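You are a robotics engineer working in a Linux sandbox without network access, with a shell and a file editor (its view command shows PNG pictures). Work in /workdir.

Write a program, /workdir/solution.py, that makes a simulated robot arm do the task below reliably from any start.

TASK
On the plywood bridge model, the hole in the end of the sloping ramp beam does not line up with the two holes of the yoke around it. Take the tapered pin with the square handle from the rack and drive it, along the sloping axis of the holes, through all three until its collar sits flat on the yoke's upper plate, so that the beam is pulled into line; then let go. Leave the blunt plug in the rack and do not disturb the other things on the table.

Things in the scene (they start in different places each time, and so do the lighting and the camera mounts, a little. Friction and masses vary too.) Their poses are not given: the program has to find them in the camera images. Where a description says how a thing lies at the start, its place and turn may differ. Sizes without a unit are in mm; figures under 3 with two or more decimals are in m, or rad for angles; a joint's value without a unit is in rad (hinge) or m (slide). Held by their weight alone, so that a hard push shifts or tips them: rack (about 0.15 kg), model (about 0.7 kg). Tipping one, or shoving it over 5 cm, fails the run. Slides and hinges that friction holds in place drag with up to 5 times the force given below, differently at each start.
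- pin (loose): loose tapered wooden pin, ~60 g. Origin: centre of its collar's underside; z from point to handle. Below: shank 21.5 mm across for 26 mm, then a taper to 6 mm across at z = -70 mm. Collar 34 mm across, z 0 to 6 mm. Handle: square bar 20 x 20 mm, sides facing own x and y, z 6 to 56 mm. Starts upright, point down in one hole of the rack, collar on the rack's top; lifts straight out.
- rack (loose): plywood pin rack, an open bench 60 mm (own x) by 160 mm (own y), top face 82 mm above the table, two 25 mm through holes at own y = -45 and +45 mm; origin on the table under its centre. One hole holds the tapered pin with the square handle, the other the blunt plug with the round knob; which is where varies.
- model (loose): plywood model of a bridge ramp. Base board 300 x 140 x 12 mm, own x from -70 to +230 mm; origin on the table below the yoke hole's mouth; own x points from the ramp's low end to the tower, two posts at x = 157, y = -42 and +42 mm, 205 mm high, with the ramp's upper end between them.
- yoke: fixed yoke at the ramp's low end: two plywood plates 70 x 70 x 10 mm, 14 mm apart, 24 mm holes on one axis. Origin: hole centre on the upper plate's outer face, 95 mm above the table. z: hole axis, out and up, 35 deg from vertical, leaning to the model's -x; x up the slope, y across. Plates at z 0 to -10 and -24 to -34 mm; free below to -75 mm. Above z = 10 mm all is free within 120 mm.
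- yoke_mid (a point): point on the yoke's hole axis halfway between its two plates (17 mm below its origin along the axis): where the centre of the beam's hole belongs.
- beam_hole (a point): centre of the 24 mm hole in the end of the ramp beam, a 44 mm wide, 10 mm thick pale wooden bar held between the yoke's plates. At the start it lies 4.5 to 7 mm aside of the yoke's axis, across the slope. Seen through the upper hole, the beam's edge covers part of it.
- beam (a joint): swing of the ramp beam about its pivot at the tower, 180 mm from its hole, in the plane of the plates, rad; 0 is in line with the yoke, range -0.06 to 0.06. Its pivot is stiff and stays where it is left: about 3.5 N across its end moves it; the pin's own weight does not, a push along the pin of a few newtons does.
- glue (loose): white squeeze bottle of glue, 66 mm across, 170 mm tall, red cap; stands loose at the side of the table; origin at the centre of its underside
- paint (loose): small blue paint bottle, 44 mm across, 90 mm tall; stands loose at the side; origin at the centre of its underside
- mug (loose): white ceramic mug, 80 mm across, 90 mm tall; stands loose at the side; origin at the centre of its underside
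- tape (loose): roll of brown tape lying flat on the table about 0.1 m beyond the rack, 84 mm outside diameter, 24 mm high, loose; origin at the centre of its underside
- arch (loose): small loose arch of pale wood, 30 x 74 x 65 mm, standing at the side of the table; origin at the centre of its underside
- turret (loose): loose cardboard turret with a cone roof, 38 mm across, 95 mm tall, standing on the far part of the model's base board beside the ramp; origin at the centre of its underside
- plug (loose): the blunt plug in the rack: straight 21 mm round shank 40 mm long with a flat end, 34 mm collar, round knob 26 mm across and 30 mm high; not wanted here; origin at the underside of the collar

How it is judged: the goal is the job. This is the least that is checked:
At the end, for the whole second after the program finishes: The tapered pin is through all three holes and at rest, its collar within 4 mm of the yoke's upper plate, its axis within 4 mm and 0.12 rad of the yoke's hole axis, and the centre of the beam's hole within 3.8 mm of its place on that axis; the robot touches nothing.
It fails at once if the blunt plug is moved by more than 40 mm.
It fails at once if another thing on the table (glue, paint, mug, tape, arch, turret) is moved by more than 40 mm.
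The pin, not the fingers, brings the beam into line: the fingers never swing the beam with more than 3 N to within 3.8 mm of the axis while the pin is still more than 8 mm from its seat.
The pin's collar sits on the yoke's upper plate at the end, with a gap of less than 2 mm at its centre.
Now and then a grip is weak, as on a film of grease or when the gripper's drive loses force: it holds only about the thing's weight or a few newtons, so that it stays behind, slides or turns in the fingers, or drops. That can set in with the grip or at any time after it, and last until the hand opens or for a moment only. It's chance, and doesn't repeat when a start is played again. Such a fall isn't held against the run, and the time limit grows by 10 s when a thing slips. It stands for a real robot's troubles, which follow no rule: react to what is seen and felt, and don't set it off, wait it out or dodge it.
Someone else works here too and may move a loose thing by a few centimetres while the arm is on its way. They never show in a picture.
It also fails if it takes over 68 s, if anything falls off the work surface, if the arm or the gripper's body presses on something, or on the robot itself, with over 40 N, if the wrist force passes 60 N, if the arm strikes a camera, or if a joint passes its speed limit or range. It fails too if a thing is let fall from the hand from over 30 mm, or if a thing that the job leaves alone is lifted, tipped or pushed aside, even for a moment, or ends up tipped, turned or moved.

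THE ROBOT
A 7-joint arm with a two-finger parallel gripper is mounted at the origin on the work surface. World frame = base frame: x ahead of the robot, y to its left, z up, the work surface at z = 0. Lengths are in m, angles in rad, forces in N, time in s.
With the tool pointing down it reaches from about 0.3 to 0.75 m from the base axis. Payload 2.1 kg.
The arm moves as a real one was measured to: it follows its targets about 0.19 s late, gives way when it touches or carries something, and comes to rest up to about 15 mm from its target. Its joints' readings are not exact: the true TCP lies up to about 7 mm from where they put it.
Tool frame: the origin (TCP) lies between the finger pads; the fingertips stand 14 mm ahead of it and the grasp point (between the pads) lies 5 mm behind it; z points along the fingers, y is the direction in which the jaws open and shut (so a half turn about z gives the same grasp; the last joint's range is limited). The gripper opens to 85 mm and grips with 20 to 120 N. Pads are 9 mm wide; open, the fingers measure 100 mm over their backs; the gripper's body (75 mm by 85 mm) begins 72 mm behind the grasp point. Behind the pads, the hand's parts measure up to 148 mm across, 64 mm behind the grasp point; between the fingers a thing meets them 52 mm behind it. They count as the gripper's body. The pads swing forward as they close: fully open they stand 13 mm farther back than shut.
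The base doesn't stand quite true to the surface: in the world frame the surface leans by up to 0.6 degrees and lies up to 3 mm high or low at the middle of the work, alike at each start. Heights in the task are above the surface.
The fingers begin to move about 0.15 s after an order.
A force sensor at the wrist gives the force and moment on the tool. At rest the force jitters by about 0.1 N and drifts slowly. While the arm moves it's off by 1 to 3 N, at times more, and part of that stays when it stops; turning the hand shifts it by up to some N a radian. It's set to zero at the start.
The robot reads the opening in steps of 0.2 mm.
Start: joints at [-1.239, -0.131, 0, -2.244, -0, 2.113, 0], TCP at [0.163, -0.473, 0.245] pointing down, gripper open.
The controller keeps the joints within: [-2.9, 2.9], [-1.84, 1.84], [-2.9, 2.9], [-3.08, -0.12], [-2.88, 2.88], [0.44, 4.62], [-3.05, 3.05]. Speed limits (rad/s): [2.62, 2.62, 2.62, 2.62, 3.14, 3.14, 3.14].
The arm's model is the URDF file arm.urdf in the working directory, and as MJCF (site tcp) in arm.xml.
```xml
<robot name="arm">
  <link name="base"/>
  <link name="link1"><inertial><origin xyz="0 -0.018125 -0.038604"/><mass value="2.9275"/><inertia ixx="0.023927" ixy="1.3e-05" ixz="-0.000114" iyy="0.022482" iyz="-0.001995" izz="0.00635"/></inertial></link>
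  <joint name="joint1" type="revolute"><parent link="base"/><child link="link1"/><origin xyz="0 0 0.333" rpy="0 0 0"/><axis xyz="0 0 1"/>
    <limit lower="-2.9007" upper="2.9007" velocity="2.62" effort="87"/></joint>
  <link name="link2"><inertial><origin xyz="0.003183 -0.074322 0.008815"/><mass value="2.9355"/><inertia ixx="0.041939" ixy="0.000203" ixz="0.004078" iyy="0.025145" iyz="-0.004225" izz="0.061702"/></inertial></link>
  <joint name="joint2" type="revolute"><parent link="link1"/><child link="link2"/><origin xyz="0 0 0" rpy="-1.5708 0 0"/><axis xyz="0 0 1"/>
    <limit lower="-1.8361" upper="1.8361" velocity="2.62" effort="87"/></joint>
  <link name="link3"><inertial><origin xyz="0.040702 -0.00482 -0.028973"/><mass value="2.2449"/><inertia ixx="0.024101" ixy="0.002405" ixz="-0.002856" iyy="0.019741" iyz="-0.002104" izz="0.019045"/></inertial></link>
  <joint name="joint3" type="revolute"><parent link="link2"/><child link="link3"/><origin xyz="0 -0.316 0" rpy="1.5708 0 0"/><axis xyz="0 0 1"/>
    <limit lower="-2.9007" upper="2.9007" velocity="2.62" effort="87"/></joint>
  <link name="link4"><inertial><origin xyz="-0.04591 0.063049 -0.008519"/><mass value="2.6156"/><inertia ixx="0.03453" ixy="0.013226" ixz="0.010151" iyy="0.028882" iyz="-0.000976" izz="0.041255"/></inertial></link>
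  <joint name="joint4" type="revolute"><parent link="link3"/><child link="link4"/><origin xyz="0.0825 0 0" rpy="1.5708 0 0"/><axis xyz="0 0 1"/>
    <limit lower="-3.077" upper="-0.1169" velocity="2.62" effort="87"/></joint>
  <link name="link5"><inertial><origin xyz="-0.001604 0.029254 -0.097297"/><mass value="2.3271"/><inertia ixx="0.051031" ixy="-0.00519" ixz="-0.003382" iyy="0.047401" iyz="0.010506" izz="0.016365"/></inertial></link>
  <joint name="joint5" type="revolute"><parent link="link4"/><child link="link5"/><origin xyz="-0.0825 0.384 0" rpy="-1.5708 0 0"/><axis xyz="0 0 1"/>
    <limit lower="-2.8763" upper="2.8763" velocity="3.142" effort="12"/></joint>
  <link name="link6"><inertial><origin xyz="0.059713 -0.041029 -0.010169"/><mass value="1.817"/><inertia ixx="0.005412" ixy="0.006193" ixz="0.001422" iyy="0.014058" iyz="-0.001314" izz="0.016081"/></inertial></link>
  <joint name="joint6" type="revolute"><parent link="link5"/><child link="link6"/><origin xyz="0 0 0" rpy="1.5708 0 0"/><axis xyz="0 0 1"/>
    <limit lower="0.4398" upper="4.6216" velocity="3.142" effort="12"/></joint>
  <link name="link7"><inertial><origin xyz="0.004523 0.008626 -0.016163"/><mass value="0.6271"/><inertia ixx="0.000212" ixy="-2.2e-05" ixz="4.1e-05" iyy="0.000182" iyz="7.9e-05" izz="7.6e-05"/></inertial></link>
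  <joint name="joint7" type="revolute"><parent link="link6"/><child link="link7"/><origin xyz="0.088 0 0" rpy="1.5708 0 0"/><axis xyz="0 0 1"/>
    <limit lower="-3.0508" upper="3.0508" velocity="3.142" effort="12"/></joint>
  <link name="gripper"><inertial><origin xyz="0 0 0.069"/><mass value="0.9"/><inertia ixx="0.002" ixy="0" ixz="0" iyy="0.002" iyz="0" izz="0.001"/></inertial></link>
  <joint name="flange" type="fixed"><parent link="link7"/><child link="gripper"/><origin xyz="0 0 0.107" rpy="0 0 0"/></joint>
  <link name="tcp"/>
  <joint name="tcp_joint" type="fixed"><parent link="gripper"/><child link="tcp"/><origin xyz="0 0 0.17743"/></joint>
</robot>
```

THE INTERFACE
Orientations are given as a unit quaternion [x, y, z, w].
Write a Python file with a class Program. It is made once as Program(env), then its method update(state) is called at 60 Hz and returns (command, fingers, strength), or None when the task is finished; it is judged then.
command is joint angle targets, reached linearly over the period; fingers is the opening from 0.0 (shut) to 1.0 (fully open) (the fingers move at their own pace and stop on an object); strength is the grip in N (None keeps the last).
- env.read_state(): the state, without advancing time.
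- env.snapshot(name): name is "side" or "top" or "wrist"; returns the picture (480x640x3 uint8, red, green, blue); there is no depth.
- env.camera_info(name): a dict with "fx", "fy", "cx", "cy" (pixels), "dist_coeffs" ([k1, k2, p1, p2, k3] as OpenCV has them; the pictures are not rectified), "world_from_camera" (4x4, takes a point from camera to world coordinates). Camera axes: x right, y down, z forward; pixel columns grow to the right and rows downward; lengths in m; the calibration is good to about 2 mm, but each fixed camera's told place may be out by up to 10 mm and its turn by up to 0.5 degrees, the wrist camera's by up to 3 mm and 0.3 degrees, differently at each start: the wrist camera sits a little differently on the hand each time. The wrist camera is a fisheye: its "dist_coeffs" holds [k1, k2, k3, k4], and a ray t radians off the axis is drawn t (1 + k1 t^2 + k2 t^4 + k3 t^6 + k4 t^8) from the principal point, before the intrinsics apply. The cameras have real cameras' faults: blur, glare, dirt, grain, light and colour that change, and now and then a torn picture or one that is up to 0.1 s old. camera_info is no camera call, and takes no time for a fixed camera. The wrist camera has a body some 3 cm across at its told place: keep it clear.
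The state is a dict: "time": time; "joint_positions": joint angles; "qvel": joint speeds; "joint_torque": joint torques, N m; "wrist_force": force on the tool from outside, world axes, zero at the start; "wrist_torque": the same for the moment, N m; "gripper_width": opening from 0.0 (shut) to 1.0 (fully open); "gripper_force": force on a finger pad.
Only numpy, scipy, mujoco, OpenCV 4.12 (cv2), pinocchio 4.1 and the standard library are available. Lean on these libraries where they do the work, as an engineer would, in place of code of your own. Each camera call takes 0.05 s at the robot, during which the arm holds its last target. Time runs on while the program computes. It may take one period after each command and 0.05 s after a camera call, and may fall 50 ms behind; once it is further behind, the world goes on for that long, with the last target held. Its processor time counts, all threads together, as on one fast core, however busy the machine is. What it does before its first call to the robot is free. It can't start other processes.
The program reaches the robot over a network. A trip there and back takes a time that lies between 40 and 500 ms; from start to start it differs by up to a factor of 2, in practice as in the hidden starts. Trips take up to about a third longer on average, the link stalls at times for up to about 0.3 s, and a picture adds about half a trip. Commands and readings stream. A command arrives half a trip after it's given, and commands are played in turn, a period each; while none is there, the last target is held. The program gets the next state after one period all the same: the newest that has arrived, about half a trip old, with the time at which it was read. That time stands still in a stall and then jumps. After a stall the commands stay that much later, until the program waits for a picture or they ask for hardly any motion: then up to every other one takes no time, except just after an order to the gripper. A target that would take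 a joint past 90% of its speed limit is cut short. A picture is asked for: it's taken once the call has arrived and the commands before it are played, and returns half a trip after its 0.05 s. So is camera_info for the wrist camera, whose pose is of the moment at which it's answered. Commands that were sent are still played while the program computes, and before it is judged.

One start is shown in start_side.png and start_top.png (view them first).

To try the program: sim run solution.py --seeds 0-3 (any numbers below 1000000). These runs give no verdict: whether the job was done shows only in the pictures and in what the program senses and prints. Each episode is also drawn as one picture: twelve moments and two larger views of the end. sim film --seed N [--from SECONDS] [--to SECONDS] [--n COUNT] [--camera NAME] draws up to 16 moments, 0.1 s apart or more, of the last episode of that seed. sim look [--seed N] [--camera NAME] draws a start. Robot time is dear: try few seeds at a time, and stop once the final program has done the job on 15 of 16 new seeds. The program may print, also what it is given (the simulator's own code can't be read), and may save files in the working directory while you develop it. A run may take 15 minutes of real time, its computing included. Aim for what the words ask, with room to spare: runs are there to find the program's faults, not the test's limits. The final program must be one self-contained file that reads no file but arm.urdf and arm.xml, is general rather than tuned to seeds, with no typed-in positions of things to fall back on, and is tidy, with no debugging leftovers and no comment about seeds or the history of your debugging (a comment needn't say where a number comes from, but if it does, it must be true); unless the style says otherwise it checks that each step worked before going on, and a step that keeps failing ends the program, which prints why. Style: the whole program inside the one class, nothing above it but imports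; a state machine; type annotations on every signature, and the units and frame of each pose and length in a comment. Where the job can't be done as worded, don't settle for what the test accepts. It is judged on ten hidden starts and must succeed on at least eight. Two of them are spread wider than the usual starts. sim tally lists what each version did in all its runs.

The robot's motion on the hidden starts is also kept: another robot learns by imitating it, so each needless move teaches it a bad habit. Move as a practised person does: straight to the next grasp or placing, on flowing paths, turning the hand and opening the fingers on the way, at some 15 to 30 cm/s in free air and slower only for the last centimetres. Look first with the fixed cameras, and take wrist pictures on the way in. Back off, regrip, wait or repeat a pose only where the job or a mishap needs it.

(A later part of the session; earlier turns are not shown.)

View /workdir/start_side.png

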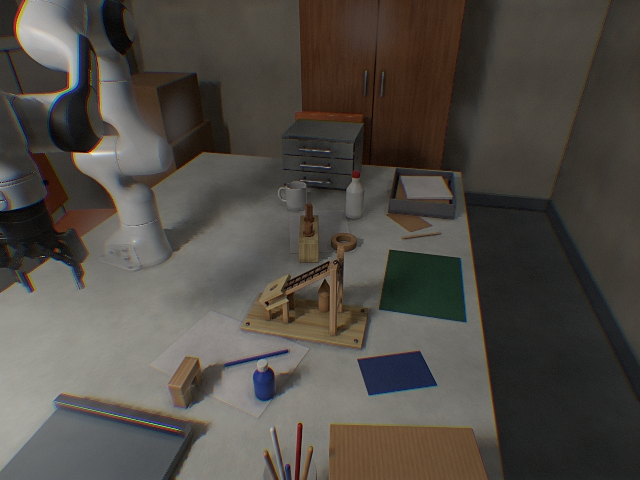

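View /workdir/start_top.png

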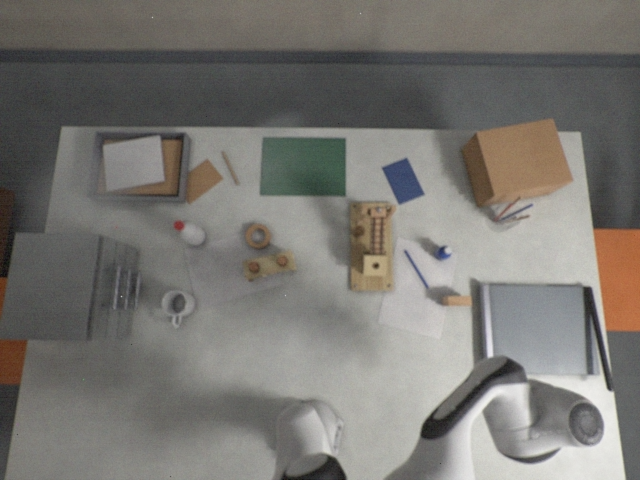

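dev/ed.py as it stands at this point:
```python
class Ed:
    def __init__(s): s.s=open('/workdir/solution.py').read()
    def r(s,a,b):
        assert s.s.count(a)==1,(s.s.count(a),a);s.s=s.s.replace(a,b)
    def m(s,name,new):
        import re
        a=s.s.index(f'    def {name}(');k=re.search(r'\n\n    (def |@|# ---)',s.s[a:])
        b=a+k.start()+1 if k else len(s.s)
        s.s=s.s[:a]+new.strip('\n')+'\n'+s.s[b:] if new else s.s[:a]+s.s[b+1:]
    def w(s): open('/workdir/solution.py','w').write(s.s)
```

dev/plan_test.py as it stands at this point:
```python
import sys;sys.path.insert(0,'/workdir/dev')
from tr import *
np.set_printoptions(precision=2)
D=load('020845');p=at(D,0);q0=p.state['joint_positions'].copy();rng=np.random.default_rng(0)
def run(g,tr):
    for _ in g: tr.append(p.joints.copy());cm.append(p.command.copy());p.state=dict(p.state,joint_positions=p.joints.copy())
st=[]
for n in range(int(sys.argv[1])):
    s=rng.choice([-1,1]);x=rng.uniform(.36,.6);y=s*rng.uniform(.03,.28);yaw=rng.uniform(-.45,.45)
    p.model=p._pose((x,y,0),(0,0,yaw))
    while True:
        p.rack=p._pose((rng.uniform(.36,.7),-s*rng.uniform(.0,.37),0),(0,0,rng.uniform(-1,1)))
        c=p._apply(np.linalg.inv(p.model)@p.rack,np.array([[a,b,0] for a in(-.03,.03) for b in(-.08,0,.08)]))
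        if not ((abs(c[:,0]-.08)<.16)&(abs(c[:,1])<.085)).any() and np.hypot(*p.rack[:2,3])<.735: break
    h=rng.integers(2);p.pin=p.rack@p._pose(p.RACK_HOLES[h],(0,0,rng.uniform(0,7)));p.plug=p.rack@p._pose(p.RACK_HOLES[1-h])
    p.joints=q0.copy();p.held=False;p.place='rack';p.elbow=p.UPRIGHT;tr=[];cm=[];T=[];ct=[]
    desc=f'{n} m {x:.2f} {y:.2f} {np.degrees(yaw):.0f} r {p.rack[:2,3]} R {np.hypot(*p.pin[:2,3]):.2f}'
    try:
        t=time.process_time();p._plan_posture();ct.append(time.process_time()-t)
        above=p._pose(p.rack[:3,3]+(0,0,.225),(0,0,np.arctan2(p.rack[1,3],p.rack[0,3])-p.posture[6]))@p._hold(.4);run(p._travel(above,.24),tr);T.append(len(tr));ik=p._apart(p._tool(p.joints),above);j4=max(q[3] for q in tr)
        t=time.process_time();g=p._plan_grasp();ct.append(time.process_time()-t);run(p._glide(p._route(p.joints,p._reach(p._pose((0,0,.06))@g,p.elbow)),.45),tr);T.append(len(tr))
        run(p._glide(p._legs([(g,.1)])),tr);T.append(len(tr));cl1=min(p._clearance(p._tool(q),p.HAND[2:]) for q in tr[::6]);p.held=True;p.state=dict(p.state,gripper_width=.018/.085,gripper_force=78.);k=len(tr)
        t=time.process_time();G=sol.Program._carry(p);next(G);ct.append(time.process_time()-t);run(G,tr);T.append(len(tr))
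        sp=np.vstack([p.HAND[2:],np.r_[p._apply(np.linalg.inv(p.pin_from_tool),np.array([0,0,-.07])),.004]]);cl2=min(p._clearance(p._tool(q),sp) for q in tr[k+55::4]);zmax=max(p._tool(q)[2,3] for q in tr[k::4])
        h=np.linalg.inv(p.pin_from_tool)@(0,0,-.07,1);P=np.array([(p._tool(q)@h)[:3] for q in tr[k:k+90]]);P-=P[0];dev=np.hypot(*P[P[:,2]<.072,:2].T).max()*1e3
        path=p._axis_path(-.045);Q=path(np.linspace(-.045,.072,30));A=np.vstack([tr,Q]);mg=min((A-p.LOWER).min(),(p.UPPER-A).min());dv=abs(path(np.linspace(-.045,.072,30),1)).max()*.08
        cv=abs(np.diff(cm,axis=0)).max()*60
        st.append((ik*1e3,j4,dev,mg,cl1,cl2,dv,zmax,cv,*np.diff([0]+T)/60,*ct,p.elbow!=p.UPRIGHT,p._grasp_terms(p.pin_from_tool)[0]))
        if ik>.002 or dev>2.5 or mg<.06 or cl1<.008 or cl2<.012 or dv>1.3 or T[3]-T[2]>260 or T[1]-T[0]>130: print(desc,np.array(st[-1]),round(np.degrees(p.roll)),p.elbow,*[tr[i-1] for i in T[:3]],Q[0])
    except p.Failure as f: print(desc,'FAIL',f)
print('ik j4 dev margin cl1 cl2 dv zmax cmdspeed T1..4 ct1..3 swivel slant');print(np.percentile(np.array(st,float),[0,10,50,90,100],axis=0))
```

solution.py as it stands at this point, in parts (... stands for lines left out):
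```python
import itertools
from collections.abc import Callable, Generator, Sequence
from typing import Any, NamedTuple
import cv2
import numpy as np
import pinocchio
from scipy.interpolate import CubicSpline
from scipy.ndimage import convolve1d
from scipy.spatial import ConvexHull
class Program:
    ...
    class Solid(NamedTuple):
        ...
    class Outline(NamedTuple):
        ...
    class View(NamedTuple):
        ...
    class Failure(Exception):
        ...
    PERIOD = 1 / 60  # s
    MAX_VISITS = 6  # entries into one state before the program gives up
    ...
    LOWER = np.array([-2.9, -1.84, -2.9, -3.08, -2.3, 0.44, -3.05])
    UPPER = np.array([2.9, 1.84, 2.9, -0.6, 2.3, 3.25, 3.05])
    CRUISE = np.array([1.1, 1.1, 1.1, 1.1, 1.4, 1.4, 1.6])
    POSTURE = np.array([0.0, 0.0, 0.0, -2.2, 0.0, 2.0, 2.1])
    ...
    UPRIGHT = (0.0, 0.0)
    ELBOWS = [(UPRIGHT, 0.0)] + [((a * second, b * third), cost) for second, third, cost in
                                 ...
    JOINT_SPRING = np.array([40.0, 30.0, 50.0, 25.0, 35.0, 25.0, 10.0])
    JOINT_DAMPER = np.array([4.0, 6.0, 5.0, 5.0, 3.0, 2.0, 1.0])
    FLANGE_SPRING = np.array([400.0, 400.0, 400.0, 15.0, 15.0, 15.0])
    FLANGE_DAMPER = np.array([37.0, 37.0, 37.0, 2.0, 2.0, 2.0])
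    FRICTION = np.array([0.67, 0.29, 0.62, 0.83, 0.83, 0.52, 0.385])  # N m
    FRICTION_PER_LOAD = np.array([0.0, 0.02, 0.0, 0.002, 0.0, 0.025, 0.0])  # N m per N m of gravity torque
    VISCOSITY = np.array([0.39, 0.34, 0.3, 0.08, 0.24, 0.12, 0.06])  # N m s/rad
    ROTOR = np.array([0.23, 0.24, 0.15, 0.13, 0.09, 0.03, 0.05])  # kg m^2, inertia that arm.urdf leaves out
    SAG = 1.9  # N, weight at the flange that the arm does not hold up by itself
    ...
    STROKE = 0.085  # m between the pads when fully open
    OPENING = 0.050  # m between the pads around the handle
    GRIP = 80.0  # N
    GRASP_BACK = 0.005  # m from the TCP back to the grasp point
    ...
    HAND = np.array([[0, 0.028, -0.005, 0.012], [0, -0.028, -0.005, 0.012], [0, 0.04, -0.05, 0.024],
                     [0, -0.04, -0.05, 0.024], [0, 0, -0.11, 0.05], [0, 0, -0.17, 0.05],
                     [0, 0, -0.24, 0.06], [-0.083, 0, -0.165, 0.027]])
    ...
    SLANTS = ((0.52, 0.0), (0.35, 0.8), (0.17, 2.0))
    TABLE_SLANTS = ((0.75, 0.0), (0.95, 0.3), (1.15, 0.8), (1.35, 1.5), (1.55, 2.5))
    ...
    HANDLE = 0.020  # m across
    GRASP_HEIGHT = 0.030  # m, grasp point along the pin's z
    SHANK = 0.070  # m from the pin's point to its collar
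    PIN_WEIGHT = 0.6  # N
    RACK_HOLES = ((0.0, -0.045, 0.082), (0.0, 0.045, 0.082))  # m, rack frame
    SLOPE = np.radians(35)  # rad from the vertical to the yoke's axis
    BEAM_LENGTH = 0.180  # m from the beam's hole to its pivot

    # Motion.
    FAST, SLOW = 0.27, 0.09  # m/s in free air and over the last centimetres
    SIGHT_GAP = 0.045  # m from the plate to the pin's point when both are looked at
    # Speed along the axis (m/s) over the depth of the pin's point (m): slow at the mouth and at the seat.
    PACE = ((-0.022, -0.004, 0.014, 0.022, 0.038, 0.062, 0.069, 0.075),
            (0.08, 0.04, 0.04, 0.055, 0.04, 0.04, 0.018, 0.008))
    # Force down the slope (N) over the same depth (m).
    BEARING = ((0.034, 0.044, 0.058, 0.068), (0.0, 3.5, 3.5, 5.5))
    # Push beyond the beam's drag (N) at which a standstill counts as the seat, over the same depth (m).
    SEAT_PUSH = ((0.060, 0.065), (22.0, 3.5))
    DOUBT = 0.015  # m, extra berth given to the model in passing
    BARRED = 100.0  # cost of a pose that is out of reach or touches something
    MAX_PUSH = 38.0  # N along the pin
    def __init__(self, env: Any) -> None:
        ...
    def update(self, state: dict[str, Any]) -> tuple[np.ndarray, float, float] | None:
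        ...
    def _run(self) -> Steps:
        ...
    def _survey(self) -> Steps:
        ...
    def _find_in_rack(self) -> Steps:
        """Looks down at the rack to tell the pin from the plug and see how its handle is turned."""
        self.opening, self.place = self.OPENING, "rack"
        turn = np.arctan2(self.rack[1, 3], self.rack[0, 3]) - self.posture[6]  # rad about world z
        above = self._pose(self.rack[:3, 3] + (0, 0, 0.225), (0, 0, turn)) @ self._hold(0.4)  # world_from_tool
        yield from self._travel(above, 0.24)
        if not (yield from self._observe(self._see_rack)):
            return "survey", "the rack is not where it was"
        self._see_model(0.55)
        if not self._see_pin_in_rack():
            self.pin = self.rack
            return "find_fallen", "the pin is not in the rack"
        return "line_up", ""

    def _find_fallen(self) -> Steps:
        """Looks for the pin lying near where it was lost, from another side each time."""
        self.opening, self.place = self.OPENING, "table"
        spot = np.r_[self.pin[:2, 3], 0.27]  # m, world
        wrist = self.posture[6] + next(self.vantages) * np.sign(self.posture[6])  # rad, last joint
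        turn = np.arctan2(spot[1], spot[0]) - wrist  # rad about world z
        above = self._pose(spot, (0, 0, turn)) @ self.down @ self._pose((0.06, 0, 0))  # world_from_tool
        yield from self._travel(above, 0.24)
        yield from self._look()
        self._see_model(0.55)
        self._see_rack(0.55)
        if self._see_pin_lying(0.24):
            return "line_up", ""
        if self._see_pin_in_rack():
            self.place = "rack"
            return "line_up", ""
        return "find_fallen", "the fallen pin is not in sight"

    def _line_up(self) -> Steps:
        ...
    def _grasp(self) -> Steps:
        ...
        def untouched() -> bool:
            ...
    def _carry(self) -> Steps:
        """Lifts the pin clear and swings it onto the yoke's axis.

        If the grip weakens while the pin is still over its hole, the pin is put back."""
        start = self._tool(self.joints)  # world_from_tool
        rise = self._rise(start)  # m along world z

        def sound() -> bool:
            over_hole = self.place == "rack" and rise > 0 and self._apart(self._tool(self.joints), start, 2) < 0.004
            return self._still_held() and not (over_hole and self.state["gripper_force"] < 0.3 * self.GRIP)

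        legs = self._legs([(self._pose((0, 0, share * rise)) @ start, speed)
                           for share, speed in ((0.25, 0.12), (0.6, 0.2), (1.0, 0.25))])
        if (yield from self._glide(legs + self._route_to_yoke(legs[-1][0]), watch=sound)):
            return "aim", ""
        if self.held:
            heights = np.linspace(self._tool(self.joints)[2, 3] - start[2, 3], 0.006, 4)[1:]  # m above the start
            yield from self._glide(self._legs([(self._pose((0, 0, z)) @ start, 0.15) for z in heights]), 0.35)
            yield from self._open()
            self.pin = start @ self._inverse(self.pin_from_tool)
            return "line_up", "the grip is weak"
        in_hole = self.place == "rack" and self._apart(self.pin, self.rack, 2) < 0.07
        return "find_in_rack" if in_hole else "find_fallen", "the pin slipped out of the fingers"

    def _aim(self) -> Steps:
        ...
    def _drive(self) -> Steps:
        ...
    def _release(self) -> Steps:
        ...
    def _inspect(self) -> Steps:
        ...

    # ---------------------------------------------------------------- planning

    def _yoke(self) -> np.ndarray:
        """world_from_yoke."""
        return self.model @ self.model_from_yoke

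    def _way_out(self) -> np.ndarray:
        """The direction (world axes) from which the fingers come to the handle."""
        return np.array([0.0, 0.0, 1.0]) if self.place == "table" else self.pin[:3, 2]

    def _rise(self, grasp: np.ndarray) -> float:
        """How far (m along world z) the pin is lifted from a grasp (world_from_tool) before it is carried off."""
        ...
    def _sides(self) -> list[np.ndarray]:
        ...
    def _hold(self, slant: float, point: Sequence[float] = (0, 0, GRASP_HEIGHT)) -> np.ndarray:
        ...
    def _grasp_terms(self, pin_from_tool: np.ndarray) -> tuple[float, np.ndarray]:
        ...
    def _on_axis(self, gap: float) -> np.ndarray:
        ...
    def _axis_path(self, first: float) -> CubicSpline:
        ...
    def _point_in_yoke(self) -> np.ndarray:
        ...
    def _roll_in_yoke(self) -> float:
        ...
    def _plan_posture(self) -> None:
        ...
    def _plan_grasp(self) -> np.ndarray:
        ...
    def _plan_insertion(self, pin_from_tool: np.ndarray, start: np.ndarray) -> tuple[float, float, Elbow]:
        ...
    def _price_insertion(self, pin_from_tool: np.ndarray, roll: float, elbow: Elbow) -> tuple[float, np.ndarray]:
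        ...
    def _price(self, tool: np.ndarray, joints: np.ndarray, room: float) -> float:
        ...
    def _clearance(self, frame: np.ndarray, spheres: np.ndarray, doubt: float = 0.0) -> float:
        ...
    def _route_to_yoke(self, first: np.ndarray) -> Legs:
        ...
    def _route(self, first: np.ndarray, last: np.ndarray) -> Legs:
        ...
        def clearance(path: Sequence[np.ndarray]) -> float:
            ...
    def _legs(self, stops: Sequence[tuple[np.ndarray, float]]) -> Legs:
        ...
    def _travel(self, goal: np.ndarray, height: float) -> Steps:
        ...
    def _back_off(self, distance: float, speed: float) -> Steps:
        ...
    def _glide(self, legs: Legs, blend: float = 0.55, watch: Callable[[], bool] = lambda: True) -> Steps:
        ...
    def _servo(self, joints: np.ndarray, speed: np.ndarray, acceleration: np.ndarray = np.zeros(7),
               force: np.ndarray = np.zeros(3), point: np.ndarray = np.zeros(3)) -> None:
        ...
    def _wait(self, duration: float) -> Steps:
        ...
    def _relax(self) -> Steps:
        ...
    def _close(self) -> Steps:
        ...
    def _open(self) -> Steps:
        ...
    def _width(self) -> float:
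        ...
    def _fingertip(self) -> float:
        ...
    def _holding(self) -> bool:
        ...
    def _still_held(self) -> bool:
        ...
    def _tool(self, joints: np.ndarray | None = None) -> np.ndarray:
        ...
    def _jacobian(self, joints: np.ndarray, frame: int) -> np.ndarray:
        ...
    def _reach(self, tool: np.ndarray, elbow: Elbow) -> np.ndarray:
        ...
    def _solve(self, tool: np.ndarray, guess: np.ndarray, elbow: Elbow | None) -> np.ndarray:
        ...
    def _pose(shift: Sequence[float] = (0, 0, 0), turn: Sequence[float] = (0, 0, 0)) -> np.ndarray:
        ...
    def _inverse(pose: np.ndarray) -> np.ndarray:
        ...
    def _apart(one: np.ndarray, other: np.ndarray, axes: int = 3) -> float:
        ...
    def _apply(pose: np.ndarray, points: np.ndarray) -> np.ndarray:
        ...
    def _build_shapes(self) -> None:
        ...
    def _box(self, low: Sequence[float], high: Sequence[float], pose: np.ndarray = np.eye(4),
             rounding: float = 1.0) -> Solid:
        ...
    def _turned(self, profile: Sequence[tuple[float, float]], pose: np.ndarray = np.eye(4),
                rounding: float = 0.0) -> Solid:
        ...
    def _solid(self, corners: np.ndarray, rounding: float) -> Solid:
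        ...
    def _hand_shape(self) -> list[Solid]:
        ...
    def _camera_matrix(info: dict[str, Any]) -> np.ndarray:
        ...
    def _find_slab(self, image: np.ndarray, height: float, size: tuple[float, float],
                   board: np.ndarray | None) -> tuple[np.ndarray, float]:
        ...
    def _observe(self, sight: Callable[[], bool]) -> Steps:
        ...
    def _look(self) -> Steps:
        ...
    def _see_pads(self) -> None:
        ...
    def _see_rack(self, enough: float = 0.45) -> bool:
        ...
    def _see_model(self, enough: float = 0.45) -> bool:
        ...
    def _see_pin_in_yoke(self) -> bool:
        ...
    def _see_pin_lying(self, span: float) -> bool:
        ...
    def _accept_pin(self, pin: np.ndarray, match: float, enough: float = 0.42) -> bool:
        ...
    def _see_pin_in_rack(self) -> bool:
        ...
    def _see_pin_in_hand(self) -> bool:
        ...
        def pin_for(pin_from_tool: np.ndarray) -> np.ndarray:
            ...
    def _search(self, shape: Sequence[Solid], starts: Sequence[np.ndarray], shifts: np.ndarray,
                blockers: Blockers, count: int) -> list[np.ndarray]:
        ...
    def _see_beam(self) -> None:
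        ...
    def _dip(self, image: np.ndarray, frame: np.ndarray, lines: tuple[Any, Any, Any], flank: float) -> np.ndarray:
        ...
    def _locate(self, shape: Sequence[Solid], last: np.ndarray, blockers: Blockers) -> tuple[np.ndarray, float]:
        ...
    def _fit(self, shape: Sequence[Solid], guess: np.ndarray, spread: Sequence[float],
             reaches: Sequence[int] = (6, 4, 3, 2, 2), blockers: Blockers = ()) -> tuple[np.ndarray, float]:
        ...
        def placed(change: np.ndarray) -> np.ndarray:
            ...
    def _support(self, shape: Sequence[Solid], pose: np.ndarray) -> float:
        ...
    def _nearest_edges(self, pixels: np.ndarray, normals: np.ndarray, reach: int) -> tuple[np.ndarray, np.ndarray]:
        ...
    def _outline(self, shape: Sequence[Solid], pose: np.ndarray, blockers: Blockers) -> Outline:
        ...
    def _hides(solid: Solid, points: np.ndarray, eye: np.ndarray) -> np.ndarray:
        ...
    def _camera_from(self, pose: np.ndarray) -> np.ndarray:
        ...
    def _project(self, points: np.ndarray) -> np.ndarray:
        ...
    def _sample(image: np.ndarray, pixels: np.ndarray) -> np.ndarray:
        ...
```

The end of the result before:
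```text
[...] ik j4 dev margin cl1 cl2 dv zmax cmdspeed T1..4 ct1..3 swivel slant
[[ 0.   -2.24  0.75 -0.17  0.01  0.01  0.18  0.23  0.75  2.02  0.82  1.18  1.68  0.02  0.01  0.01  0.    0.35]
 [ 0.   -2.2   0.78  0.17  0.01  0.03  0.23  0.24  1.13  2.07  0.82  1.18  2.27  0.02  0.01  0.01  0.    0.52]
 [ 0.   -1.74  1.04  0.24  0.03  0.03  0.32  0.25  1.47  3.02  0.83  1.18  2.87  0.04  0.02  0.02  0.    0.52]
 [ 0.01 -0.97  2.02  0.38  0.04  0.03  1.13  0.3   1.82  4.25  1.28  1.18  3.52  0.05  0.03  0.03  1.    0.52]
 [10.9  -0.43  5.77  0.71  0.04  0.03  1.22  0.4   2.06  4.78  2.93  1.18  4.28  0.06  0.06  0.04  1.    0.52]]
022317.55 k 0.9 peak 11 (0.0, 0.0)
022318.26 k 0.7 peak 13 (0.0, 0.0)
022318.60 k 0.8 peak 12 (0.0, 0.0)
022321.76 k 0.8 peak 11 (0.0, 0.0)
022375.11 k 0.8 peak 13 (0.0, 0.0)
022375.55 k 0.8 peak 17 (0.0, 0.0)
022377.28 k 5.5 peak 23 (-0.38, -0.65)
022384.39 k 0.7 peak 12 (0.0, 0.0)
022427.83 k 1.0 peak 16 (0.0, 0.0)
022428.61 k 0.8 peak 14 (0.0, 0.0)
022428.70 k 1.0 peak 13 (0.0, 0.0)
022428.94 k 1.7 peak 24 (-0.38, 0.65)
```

```bash
cd /workdir && python - <<'E'
import sys;sys.path.insert(0,'dev')
from ed import *
e=Ed()
e.r('''        turn = np.arctan2(self.rack[1, 3], self.rack[0, 3]) - self.posture[6]  # rad about world z
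        above = self._pose(self.rack[:3, 3] + (0, 0, 0.225), (0, 0, turn)) @ self._hold(0.4)  # world_from_tool
        yield from self._travel(above, 0.24)
''','''        yield from self._travel(self._over(self.rack, 0.225, self.posture[6]) @ self._hold(0.4), 0.24)
''')
e.r('''        spot = np.r_[self.pin[:2, 3], 0.27]  # m, world
''','')
e.r('''        turn = np.arctan2(spot[1], spot[0]) - wrist  # rad about world z
        above = self._pose(spot, (0, 0, turn)) @ self.down @ self._pose((0.06, 0, 0))  # world_from_tool
''','''        above = self._over(self.pin, 0.27, wrist) @ self.down @ self._pose((0.06, 0, 0))  # world_from_tool
''')
e.r('''    def _way_out(self)''','''    def _over(self, thing: np.ndarray, height: float, wrist: float) -> np.ndarray:
        """An upright world_from_frame at height (m) over a thing (world_from_thing), or as near it as is
        comfortable, turned so that a tool pointing down in it has the last joint at wrist (rad)."""
        bearing = np.arctan2(thing[1, 3], thing[0, 3])  # rad about world z
        radius = np.clip(np.hypot(*thing[:2, 3]), *self.COMFORT)  # m
        return self._pose((radius * np.cos(bearing), radius * np.sin(bearing), height), (0, 0, bearing - wrist))

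    def _way_out(self)''')
e.r("    SIGHT_GAP = 0.045","    COMFORT = (0.34, 0.64)  # m from the base axis, between which the hand takes its first look at a thing\n    SIGHT_GAP = 0.045")
e.r('''        legs = self._legs([(self._pose((0, 0, share * rise)) @ start, speed)
                           for share, speed in ((0.25, 0.12), (0.6, 0.2), (1.0, 0.25))])
''','''        legs = self._legs([(self._pose((0, 0, share * rise)) @ start, min(0.08 + 0.22 * share, 0.24))
                           for share in np.linspace(0, 1, 9)[1:]])
''')
e.r("0.006, 4)[1:]  # m above","0.006, 7)[1:]  # m above")
e.r("""0.038, 0.062, 0.069, 0.075),
            (0.08, 0.04, 0.04, 0.055, 0.04, 0.04, 0.018, 0.008))""","""0.038, 0.059, 0.067, 0.074),
            (0.08, 0.04, 0.04, 0.055, 0.04, 0.04, 0.015, 0.008))""")
e.w()
s=open('dev/plan_test.py').read()
s=s.replace("above=p._pose(p.rack[:3,3]+(0,0,.225),(0,0,np.arctan2(p.rack[1,3],p.rack[0,3])-p.posture[6]))@","above=p._over(p.rack,.225,p.posture[6])@").replace("T[1]-T[0]>130","T[1]-T[0]>150").replace("T[3]-T[2]>260","T[3]-T[2]>270")
open('dev/plan_test.py','w').write(s)
E
OMP_NUM_THREADS=1 timeout 900 python dev/plan_test.py 400 | cut -c1-330
```

```text
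0 m 0.42 0.04 -25 r [ 0.64 -0.34] R 0.69 [ 0.   -1.37  0.82  0.21  0.04  0.03  0.32  0.29  1.85  2.27  2.62  1.18  3.4   0.04  0.02  0.04  0.    0.52] 165 (0.0, 0.0) [-0.62  0.5   0.   -1.37  0.31  1.61 -2.29] [-0.41  0.31 -0.   -2.05 -0.69  2.72  1.14] [-0.43  0.42  0.   -2.03 -0.86  2.8   1.3 ] [ 0.19 -0.68  0.   -2.87  0.06  
20 m 0.54 0.25 -13 r [ 0.41 -0.25] R 0.44 [ 0.   -2.08  2.6   0.22  0.03  0.03  0.57  0.24  1.82  2.07  1.2   1.18  3.18  0.02  0.02  0.02  0.    0.52] 120 (0.0, 0.0) [-0.71 -0.01 -0.   -2.08  0.31  1.8  -2.38] [-0.5  -0.37 -0.   -2.85  0.91  2.82 -1.35] [-0.44 -0.16 -0.   -2.78  1.39  2.91 -1.8 ] [ 0.56 -0.23  0.   -2.67  0.56 
87 m 0.50 0.27 -4 r [ 0.7  -0.15] R 0.73 [ 0.   -1.37  0.43  0.23  0.04  0.02  0.27  0.3   1.84  2.82  3.    1.18  3.33  0.02  0.02  0.02  0.    0.52] 0 (0.0, 0.0) [-0.35  0.5   0.   -1.37  0.31  1.61 -2.29] [-0.01  0.61  0.   -1.5  -0.6   2.09  1.75] [-0.01  0.69  0.   -1.52 -0.64  2.18  1.81] [ 0.92 -0.21 -0.   -2.73 -1.78  2.
92 m 0.51 -0.03 -20 r [0.41 0.13] R 0.39 [ 0.   -2.22  3.17  0.08  0.04  0.03  0.27  0.24  1.76  3.25  1.18  1.18  2.35  0.04  0.02  0.02  0.    0.52] 165 (0.0, 0.0) [ 0.13 -0.13  0.   -2.22  0.31  1.81 -2.39] [ 0.23 -0.55 -0.   -3.    0.85  2.77 -1.34] [ 0.31 -0.3  -0.   -2.93  1.38  2.89 -1.82] [-0.05 -0.4   0.   -2.65  0.14  
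170 m 0.44 -0.04 10 r [0.44 0.32] R 0.50 [ 0.   -1.84  2.49  0.16  0.04  0.01  0.3   0.24  1.79  4.17  1.38  1.18  2.92  0.04  0.01  0.02  0.    0.52] -180 (0.0, 0.0) [ 0.78  0.18 -0.   -1.84 -0.31  1.75  2.35] [ 0.56 -0.2  -0.   -2.75 -0.79  3.02  0.93] [ 0.48  0.01  0.   -2.61 -1.52  3.09  1.61] [-0.16 -0.61 -0.   -2.8   0.04 
180 m 0.53 0.17 -2 r [ 0.69 -0.21] R 0.72 [ 0.   -1.37  0.56  0.2   0.04  0.03  0.23  0.25  1.84  2.65  2.82  1.18  3.93  0.05  0.02  0.04  0.    0.52] -150 (0.0, 0.0) [-0.43  0.5   0.   -1.37  0.31  1.61 -2.29] [-0.13  0.44 -0.   -1.81 -0.68  2.44  1.46] [-0.15  0.53  0.   -1.81 -0.77  2.52  1.55] [ 0.49 -0.15 -0.   -2.38 -0.37
253 m 0.52 -0.11 26 r [0.4  0.21] R 0.41 [ 0.   -2.18  2.8   0.14  0.03  0.03  0.46  0.24  1.68  3.58  1.17  1.18  2.55  0.03  0.02  0.02  0.    0.52] -135 (0.0, 0.0) [ 0.66 -0.09 -0.   -2.18 -0.31  1.81  2.39] [ 0.48 -0.48  0.   -2.94 -0.88  2.76  1.39] [ 0.41 -0.25  0.   -2.88 -1.36  2.88  1.83] [-0.3  -0.41  0.   -2.78 -0.32 
285 m 0.55 -0.25 -4 r [0.42 0.34] R 0.49 [ 0.   -1.87  2.5   0.16  0.04  0.01  0.25  0.24  1.78  4.23  1.37  1.18  3.62  0.04  0.02  0.03  0.    0.52] -135 (0.0, 0.0) [ 0.83  0.16 -0.   -1.87 -0.31  1.76  2.35] [ 0.59 -0.22 -0.   -2.77 -0.8   3.02  0.96] [ 0.51 -0.01  0.   -2.63 -1.54  3.09  1.64] [-0.43 -0.19 -0.   -2.52 -0.53 
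ik j4 dev margin cl1 cl2 dv zmax cmdspeed T1..4 ct1..3 swivel slant
[[ 0.   -2.24  0.4   0.08  0.01  0.01  0.17  0.23  0.75  2.02  0.8   1.18  1.72  0.02  0.01  0.01  0.    0.35]
 [ 0.   -2.19  0.41  0.19  0.01  0.03  0.23  0.24  1.12  2.07  0.82  1.18  2.33  0.02  0.02  0.01  0.    0.52]
 [ 0.   -1.74  0.54  0.25  0.03  0.03  0.31  0.25  1.49  3.01  0.83  1.18  2.91  0.04  0.02  0.02  0.    0.52]
 [ 0.   -1.37  1.06  0.38  0.04  0.03  1.12  0.3   1.82  4.17  1.17  1.18  3.53  0.05  0.03  0.03  1.    0.52]
 [ 0.02 -1.37  3.17  0.71  0.04  0.03  1.22  0.4   2.04  4.53  3.    1.18  4.32  0.06  0.07  0.04  1.    0.52]]
```

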